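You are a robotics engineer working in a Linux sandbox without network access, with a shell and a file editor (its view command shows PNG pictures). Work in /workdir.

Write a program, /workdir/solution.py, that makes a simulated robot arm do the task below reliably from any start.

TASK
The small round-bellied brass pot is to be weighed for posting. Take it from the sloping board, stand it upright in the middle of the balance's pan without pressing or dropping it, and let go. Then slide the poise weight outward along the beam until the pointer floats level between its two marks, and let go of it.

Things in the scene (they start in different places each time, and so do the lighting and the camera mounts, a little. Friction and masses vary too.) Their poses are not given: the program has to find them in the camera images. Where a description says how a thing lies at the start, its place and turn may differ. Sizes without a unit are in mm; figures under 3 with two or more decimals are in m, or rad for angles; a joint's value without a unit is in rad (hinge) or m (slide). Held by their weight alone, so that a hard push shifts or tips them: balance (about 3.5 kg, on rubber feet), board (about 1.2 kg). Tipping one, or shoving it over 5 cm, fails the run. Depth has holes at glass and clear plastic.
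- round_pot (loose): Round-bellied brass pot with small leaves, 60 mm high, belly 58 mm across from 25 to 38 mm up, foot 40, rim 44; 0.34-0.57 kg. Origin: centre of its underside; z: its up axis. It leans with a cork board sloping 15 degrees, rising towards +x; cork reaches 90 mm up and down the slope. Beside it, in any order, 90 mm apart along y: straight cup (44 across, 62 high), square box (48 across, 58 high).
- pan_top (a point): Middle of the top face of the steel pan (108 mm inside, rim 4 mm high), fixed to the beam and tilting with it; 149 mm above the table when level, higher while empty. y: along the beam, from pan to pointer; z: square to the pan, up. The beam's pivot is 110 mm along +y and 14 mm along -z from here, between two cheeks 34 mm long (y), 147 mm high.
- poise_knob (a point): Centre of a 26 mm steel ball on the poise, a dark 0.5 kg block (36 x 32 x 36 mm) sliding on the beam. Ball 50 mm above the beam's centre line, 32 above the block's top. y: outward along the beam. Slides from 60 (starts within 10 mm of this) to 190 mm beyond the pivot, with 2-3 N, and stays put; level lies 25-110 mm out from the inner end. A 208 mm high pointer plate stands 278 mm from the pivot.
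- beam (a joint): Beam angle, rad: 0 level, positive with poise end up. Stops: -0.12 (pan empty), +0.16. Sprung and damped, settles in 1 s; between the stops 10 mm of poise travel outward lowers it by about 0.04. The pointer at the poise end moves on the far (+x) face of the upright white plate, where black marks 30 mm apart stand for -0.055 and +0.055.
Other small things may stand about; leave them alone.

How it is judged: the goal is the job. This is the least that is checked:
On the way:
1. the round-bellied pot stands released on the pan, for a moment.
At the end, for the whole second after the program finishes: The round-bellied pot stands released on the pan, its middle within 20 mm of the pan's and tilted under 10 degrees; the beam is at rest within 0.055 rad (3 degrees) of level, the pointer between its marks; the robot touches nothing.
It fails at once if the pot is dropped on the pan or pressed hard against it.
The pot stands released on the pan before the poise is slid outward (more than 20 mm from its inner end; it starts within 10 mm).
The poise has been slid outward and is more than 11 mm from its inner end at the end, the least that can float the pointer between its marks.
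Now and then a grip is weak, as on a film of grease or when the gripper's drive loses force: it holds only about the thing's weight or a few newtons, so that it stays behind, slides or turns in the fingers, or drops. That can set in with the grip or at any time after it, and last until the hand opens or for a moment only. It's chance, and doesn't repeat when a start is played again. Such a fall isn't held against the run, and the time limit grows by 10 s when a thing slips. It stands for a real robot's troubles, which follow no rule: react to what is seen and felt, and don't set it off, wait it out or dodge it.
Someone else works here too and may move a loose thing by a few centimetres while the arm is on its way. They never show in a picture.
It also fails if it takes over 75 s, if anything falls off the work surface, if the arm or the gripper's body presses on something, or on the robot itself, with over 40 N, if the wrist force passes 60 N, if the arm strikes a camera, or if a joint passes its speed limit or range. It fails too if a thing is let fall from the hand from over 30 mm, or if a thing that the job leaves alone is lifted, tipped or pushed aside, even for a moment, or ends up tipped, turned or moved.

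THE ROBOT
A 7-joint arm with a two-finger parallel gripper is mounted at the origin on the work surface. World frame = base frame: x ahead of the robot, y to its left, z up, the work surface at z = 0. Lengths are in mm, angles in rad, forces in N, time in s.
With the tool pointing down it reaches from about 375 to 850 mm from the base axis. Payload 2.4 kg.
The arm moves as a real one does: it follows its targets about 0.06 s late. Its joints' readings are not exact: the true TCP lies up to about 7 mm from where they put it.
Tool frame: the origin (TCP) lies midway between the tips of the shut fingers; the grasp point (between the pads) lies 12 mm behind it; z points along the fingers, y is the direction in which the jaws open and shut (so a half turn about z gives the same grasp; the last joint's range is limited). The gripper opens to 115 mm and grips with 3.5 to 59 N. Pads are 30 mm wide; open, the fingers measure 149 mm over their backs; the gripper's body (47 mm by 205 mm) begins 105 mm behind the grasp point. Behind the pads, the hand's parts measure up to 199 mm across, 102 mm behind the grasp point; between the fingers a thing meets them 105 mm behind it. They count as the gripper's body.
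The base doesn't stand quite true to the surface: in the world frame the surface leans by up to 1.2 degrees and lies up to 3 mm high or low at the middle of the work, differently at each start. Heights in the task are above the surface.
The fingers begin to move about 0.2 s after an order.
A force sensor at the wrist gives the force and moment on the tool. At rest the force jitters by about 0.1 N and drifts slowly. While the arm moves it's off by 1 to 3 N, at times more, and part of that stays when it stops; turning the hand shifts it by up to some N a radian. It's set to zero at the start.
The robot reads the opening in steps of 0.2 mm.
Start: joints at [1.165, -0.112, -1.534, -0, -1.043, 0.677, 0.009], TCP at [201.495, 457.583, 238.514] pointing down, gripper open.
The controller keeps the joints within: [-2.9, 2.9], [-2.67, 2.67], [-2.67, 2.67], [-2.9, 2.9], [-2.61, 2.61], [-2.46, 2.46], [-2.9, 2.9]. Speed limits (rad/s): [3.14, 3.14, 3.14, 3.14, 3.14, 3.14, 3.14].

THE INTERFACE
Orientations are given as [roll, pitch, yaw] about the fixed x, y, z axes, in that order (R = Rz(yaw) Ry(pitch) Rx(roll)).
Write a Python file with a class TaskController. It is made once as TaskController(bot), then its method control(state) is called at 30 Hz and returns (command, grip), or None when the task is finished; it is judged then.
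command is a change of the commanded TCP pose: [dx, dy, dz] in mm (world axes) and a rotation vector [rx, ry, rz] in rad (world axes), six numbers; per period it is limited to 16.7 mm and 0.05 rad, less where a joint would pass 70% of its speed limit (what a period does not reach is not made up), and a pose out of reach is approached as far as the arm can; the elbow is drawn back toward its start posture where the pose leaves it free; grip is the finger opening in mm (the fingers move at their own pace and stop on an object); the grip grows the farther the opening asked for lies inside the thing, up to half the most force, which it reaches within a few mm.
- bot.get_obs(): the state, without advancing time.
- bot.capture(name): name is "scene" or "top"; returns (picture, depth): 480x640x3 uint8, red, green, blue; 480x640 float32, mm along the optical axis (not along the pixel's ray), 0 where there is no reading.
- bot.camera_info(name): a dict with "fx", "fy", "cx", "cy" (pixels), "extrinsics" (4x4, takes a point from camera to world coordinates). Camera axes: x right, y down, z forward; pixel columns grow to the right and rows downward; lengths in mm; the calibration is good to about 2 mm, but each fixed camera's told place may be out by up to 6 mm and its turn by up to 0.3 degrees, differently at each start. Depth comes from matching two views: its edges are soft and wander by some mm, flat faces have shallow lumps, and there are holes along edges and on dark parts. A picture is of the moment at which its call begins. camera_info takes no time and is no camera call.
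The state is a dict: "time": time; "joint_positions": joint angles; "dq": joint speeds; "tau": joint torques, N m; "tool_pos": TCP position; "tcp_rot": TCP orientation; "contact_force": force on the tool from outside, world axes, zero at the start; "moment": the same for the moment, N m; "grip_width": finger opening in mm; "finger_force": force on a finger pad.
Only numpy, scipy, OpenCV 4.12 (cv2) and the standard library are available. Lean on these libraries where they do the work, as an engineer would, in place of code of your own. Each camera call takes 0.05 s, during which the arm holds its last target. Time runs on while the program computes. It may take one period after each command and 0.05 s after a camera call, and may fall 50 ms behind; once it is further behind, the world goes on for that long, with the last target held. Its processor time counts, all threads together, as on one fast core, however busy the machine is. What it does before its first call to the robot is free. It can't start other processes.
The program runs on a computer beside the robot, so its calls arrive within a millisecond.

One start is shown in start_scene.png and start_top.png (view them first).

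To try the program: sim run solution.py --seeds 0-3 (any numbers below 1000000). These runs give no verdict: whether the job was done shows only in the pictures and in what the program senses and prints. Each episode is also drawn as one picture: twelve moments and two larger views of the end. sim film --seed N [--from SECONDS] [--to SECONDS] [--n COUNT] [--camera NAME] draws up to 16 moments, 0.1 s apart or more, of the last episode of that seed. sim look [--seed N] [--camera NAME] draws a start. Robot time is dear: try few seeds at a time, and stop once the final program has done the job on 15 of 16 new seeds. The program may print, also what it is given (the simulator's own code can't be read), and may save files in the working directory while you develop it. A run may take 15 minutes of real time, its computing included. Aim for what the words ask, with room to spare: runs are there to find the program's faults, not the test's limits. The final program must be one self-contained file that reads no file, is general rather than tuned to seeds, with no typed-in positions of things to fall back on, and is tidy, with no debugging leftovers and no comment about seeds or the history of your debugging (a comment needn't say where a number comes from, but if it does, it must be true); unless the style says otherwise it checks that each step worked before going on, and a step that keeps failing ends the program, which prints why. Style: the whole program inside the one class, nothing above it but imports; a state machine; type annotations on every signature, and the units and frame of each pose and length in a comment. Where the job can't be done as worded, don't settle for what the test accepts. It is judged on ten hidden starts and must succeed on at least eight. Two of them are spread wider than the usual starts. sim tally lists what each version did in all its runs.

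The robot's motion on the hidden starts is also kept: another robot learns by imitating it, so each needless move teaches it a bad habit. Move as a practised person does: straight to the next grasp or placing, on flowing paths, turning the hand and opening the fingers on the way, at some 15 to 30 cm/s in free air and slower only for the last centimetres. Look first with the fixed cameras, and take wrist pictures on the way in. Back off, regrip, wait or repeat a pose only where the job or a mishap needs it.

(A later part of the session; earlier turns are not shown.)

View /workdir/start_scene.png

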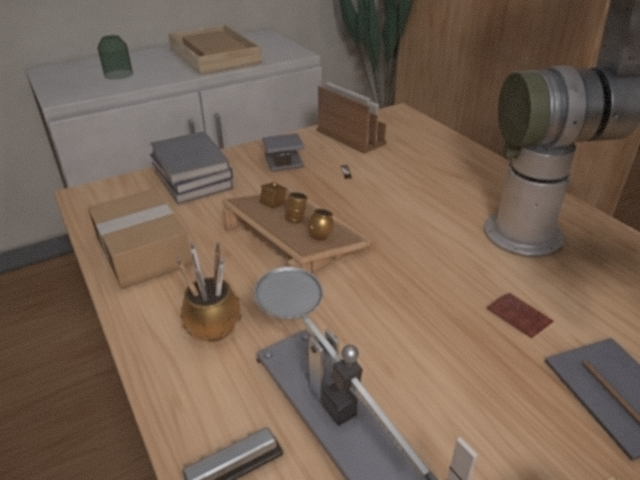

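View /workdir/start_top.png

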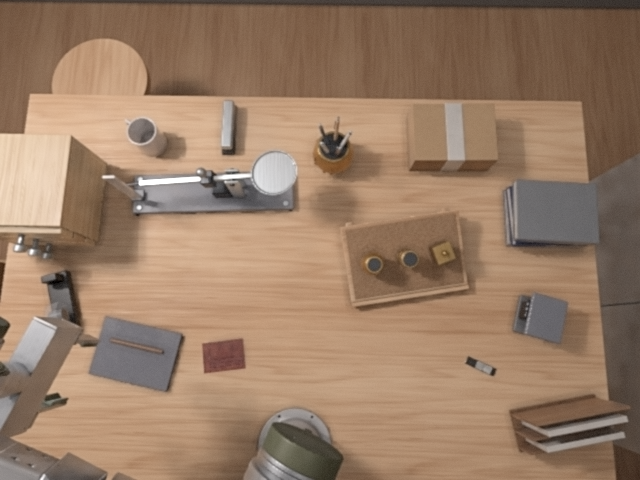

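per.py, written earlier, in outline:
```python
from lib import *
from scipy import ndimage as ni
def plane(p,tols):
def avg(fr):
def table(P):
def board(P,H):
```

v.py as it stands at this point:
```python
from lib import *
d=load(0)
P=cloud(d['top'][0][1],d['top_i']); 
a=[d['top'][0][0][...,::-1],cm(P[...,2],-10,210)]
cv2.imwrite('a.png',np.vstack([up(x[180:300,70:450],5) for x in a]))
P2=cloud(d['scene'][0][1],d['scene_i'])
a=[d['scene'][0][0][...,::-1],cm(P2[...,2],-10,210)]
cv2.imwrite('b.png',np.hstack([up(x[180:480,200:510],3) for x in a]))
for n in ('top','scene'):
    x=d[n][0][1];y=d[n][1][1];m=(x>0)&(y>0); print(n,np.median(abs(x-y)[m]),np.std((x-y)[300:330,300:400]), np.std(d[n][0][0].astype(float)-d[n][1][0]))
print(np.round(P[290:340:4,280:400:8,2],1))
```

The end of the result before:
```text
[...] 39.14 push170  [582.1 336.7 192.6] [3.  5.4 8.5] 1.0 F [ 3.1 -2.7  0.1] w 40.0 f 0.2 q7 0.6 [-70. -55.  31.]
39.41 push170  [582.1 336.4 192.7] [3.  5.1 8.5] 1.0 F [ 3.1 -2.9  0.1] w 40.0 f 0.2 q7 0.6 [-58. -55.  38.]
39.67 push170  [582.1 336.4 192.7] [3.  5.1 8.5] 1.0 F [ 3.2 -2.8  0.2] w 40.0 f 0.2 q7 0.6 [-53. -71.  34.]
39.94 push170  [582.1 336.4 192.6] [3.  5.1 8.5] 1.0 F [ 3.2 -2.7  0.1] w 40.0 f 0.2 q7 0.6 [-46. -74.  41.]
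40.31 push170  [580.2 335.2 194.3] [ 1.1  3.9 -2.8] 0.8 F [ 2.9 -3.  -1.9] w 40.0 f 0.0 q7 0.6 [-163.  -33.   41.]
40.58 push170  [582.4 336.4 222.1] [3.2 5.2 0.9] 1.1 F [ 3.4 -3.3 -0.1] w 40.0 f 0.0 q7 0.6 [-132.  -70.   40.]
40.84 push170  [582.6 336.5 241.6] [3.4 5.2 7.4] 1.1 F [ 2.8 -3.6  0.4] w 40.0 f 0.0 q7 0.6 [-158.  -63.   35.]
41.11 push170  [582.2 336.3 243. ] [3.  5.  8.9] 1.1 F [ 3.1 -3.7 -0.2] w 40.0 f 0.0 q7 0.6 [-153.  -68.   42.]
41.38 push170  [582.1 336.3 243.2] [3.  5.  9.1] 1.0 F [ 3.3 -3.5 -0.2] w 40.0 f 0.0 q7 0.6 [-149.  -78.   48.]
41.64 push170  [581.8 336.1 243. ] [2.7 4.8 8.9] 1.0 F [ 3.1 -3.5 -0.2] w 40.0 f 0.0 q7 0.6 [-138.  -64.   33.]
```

```bash
cd /workdir; cat > v.py <<'E'
from per import *
from scipy.spatial.transform import Rotation as Ro
log,pics=pickle.load(open('data/ex0.pkl','rb')); d=load(0)
names=['h140','h60','lift','overpan','overball','push110']
cv2.imwrite('a.png',np.vstack([np.hstack([pics[n][c][0][...,::-1] for n in names[j:j+3]]) for j in (0,3) for c in ('scene','top')]))
cols=[]
for n in names:
    st=pics[n]['st']; R=Ro.from_euler('xyz',st['tcp_rot']).as_matrix()
    ims=[np.full((600,300,3),255,np.uint8) for _ in range(2)]
    for c,col in (('scene',(0,0,255)),('top',(255,0,0))):
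        P=cloud(pics[n][c][1],d[c+'_i']).reshape(-1,3); P=P[np.isfinite(P[:,0])]
        q=(P-st['tool_pos'])@R; q=q[(abs(q[:,0])<60)&(abs(q[:,1])<140)&(q[:,2]>-270)&(q[:,2]<25)]
        ims[0][(q[:,2]*2+545).astype(int),(q[:,0]*2+150).astype(int)]=col
        ims[1][(q[:,2]*2+545).astype(int),(q[:,1]+150).astype(int)]=col
    for i in ims: i[:,150]=0; i[545]=0; i[545-234]=(0,200,0)
    ims[0][:,[103,197]]=(0,200,0); ims[1][:,[48,252]]=(0,200,0)
    cols.append(np.vstack(ims))
cv2.imwrite('b.png',np.hstack(cols))
E
python3 v.py
```

View /workdir/a.png

View /workdir/b.png

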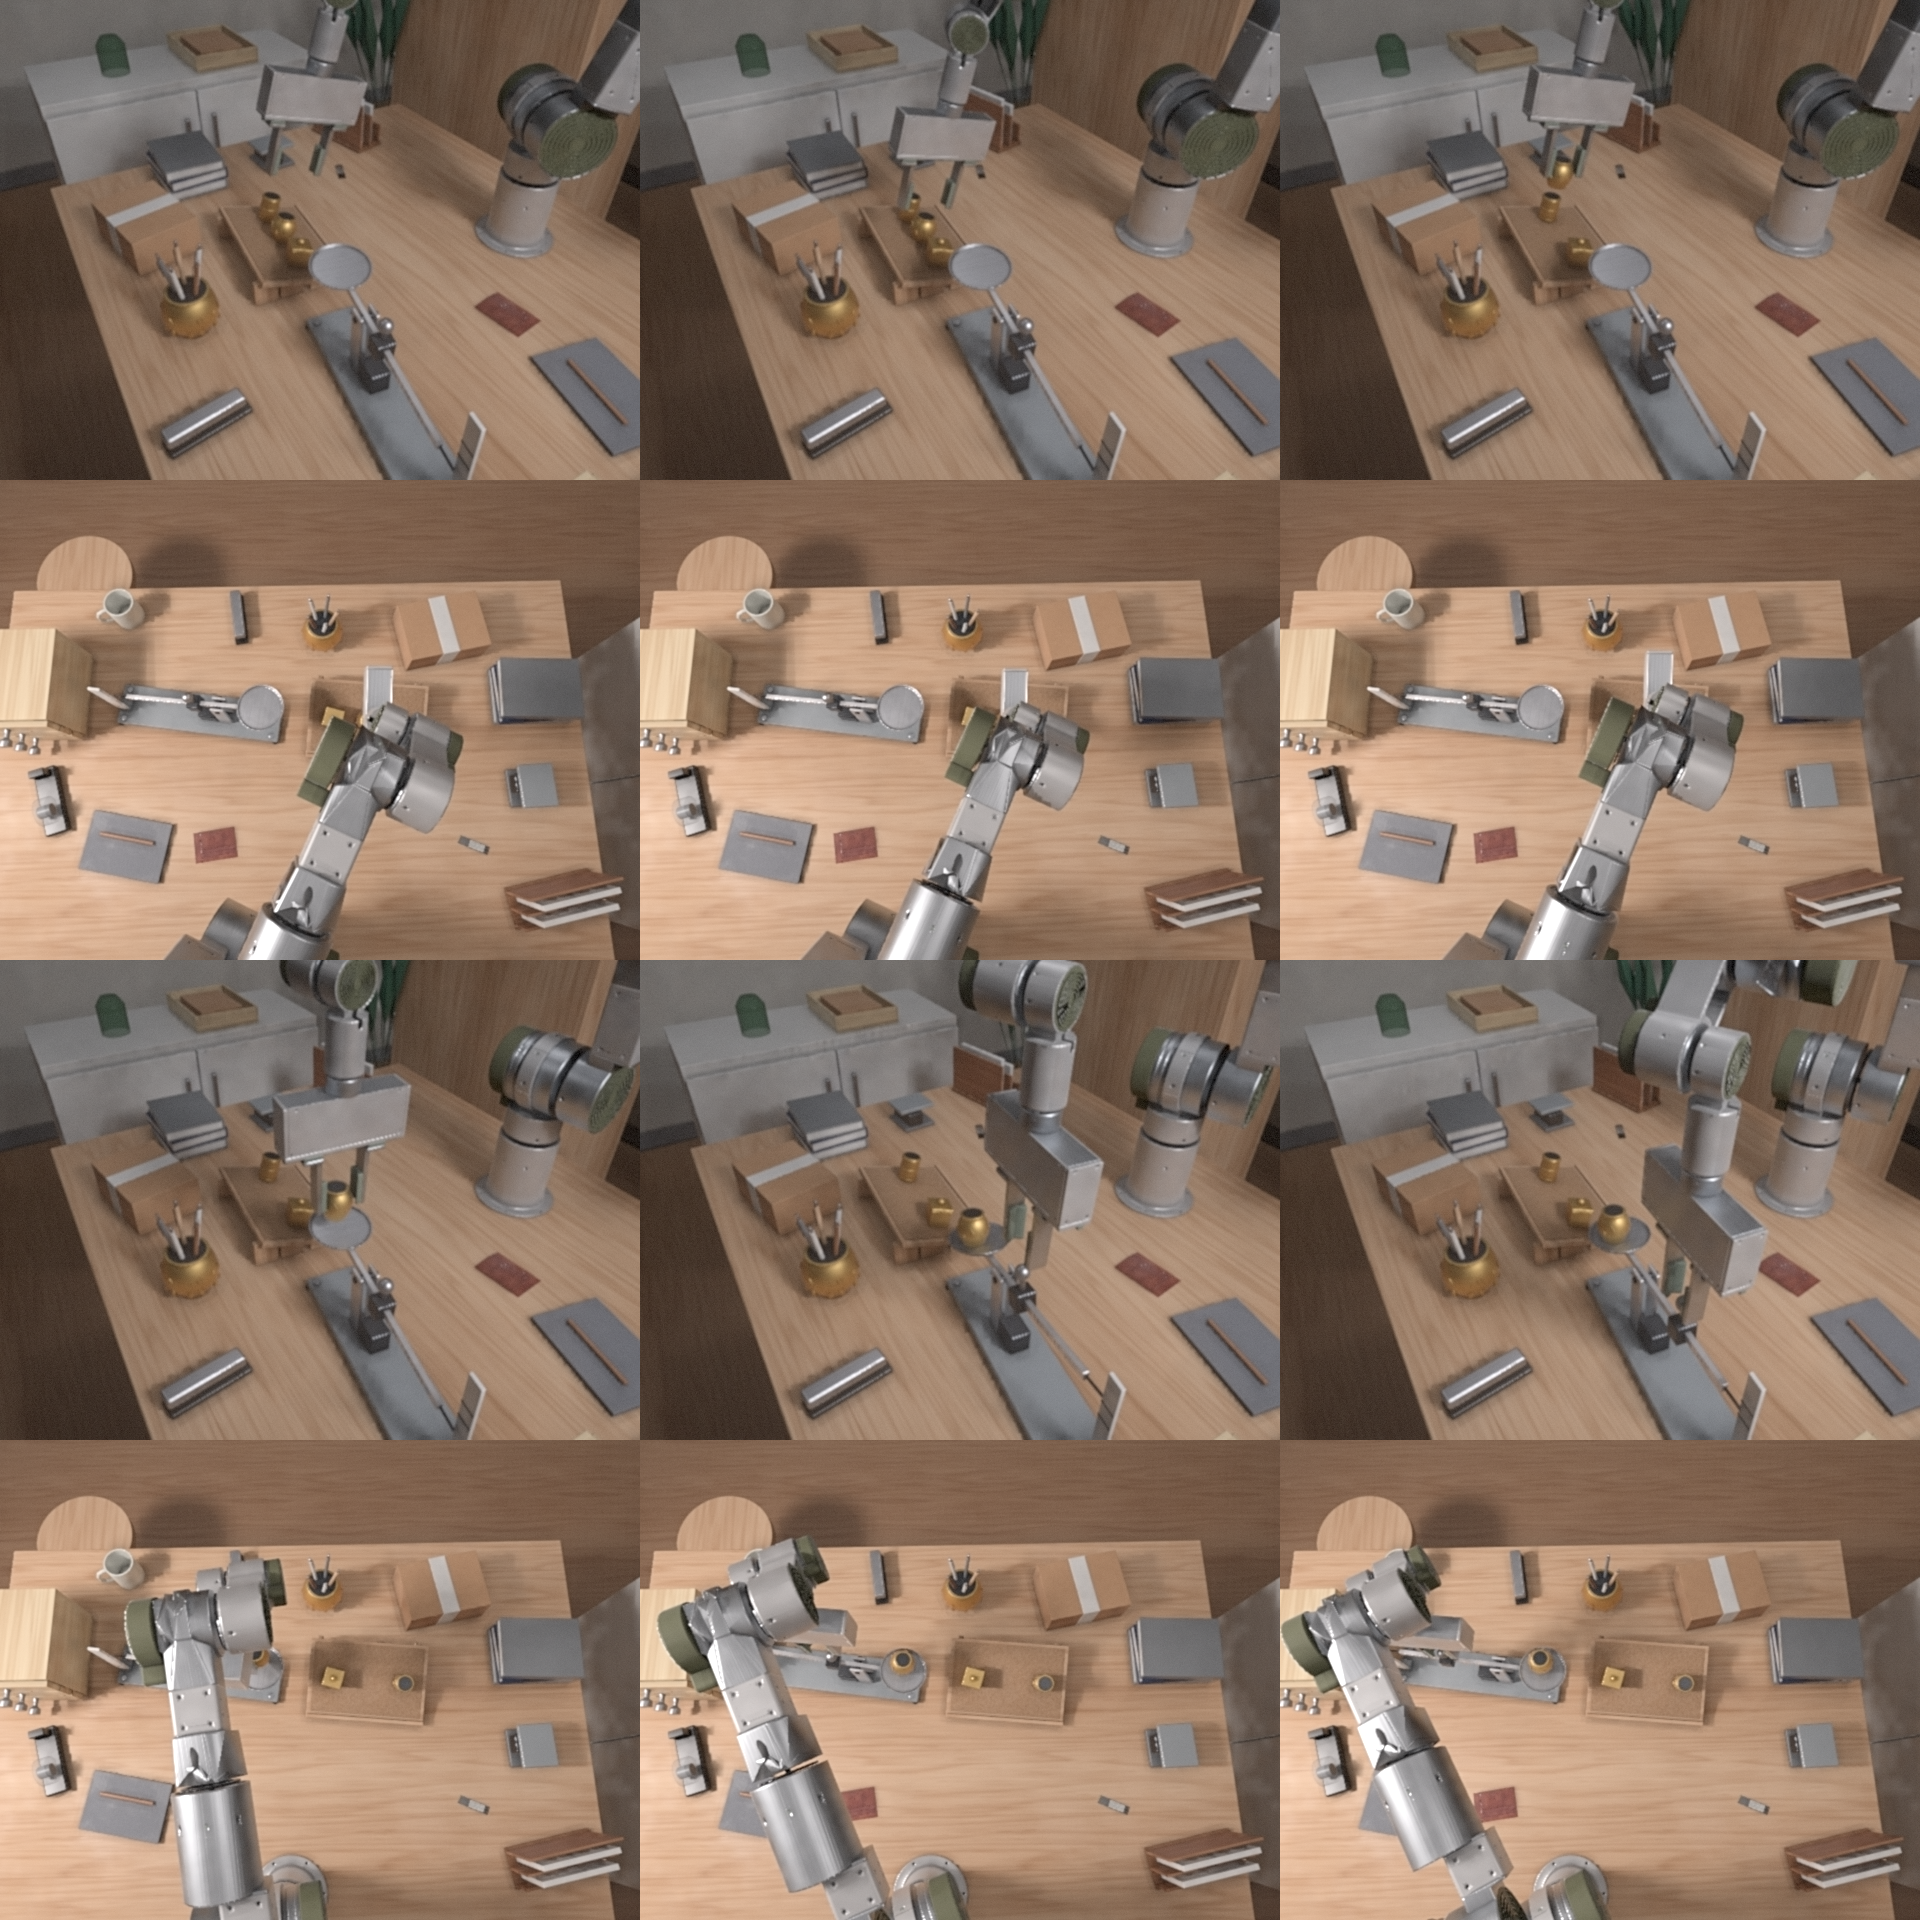

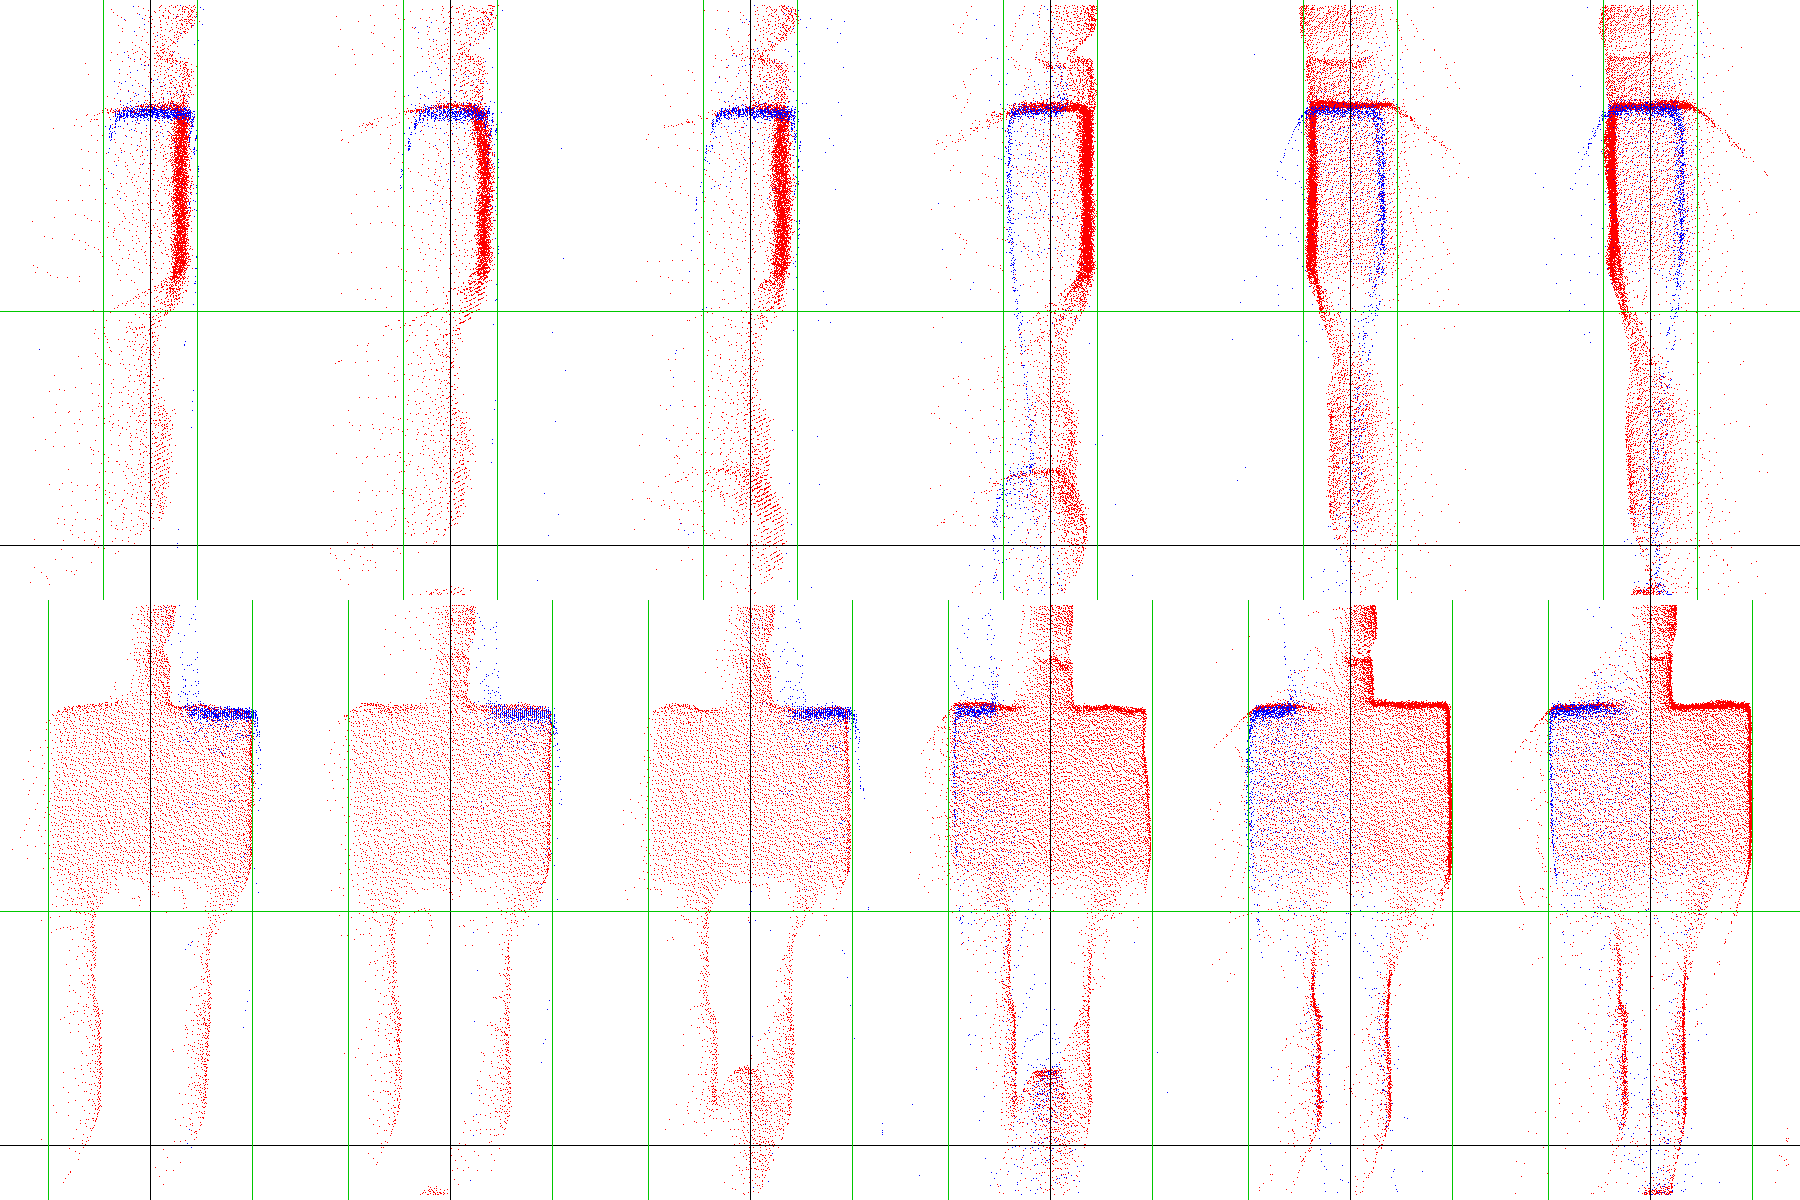

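```bash
cd /workdir; cat > v.py <<'E'
from per import *
from scipy.spatial.transform import Rotation as Ro
np.set_printoptions(suppress=True,linewidth=200,precision=2)
log,pics=pickle.load(open('data/ex0.pkl','rb')); d=load(0)
# lumps static?
for c in ('top','scene'):
    L=[]
    for f in range(3):
        P=cloud(d[c][f][1],d[c+'_i']); t=table(P); H=np.nan_to_num(P[...,2]-P[...,:2]@t[:2]-t[2])
        L.append(cv2.blur(H,(15,15))[310:380,260:440] if c=='top' else cv2.blur(H,(15,15))[190:290,385:465])
    print(c,np.std(L[0]),np.std(L[0]-L[1])/1.414)
for n in pics:
    st=pics[n]['st']; R=Ro.from_euler('xyz',st['tcp_rot']).as_matrix()
    P=cloud(pics[n]['scene'][1],d['scene_i']).reshape(-1,3); P=P[np.isfinite(P[:,0])]
    q=(P-st['tool_pos'])@R; cam=(d['scene_i']['extrinsics'][:3,3]-st['tool_pos'])@R
    q=q[(abs(q[:,0])<40)&(abs(q[:,1])<125)&(q[:,2]>-240)&(q[:,2]<-130)]
    if len(q)<500: continue
    side=q[(q[:,2]>-200)&(q[:,2]<-150)]
    x=np.median(side[abs(side[:,1])<70,0]); f=side[abs(side[:,0]-x)<8]
    lo,hi=np.percentile(f[:,1],[5,95]); y=(lo+hi)/2
    sx=np.sign(cam[0]); sy=np.sign(cam[1])
    top=q[(abs(q[:,0]-x+sx*20)<10)&(abs(q[:,1]-y)>45)&(abs(q[:,1]-y)<85)&(q[:,2]<-200)]
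    end=side[(abs(side[:,0]-x+sx*20)<10)&(side[:,1]*sy>70)]
    o=np.array([x-sx*19,y,np.median(top[:,2])+219]); print(f'{n:9s}',o,R@o,'len',round((hi-lo)/.9,1),'end',np.median(end[:,1]).round(1),len(top),len(end))
ey=np.array([.108,.994,0]); ez=np.array([0,0,1.]); ex=np.cross(ey,ez)
for c in ('top','scene'):
    P=cloud(pics['start'][c][1],d[c+'_i']); t=table(P); H=P[...,2]-P[...,:2]@t[:2]-t[2]
    up_=np.r_[-t[:2],1]; up_/=np.linalg.norm(up_); y=ey-up_*(ey@up_); B=np.c_[np.cross(y,up_),y,up_]
    b=(abs(H-162)<14)&(np.linalg.norm(P[...,:2]-[548,57],axis=2)<75); b2=ni.binary_opening(ni.binary_fill_holes(b),iterations=8)&b
    w=pics['start'][c][1][b2]**3; pan=np.average(P[b2],0,w); piv=pan+B@[0,107.5,-27.07]; print(c,pan,H[b2].mean())
    for n in ['start','h140','h60','open','overball','ball','push95','push110','push125','push140']:
        Q=(cloud(pics[n][c][1],d[c+'_i'])-piv)@B; r=np.hypot(Q[...,1],Q[...,2])
        a=np.arctan2(-Q[...,2],-Q[...,1])+np.arcsin(np.clip(14/r,0,1))
        m=(np.hypot(Q[...,0],r-110.9)<56)&(Q[...,1]<0)&(a>-.2)&(a<.24)
        if m.sum()<50: continue
        a0=np.median(a[m]); m&=abs(a-a0)*r<7; m2=ni.binary_erosion(ni.binary_closing(m),iterations=2)&m
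        print('  ',n,round(a0,3),np.median(a[m2]).round(3),m2.sum())
cv2.imwrite('a.png',np.hstack([cv2.resize(pics[n]['scene'][0][360:480,400:510,::-1],None,fx=3.2,fy=3.2,interpolation=cv2.INTER_CUBIC) for n in ['ball','push95','push110','push125','push140']]))
E
python3 v.py 2>&1 | grep -v -i warn
```

View /workdir/a.png

```text
top 1.1602521913126265 0.6523012851769853
scene 1.3561523637230328 0.7831264218190891
h140      [-3.68  5.04  0.35] [ 4.76 -3.93  1.02] len 201.8 end 101.9 64 126
h60       [-1.77  4.35 -0.11] [ 4.08 -1.97  1.25] len 200.9 end 99.7 113 99
h0        [-1.84  6.61  1.06] [ 6.55 -2.19  0.7 ] len 198.1 end 100.0 113 101
closed    [-2.35  5.81  0.24] [ 5.55 -2.64  1.28] len 201.1 end 101.5 117 94
lift      [-3.51  3.86  1.28] [ 3.86 -3.73 -0.19] len 202.1 end 98.1 66 98
overpan   [-0.39  0.5  -0.12] [ 0.46 -0.44  0.12] len 202.9 end 97.7 336 148
down      [-0.3   0.43 -0.33] [ 0.39 -0.39  0.3 ] len 201.2 end 97.1 232 99
open      [0.11 0.68 0.02] [ 0.69  0.04 -0.  ] len 200.6 end 97.5 233 102
overball  [ 0.1   7.83 -0.77] [0.75 7.79 0.74] len 202.6 end 99.8 456 485
ball      [ 0.22  8.61 -1.23] [0.71 8.58 1.22] len 201.2 end 100.3 459 413
push95    [ 0.1   6.28 -0.53] [0.58 6.26 0.52] len 205.7 end 100.0 534 424
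push110   [ 0.32  6.47 -0.77] [0.38 6.47 0.76] len 205.5 end 99.9 587 430
push125   [ 0.47  7.33 -1.41] [0.32 7.34 1.39] len 204.3 end 101.1 608 436
push140   [ 0.53  7.93 -0.35] [0.34 7.95 0.33] len 202.1 end 100.8 659 401
top [549.09  57.21 165.82] 162.21998368911912
   start -0.12 -0.125 1158
   h140 -0.123 -0.128 1155
   h60 -0.114 -0.118 1167
   open 0.15 0.154 170
   overball 0.146 0.155 478
   ball 0.149 0.158 500
   push95 0.141 0.151 500
   push110 0.062 0.065 513
   push125 0.009 0.008 555
   push140 -0.026 -0.028 540
scene [532.14  50.27 166.24] 163.00245551670815
   start -0.123 -0.127 1480
   h140 -0.118 -0.122 1524
   h60 -0.122 -0.126 1487
   open 0.135 0.16 476
   overball 0.141 0.157 441
   ball 0.136 0.16 427
   push95 0.142 0.152 519
   push110 0.058 0.062 511
   push125 0.013 0.017 547
   push140 -0.027 -0.028 541
```

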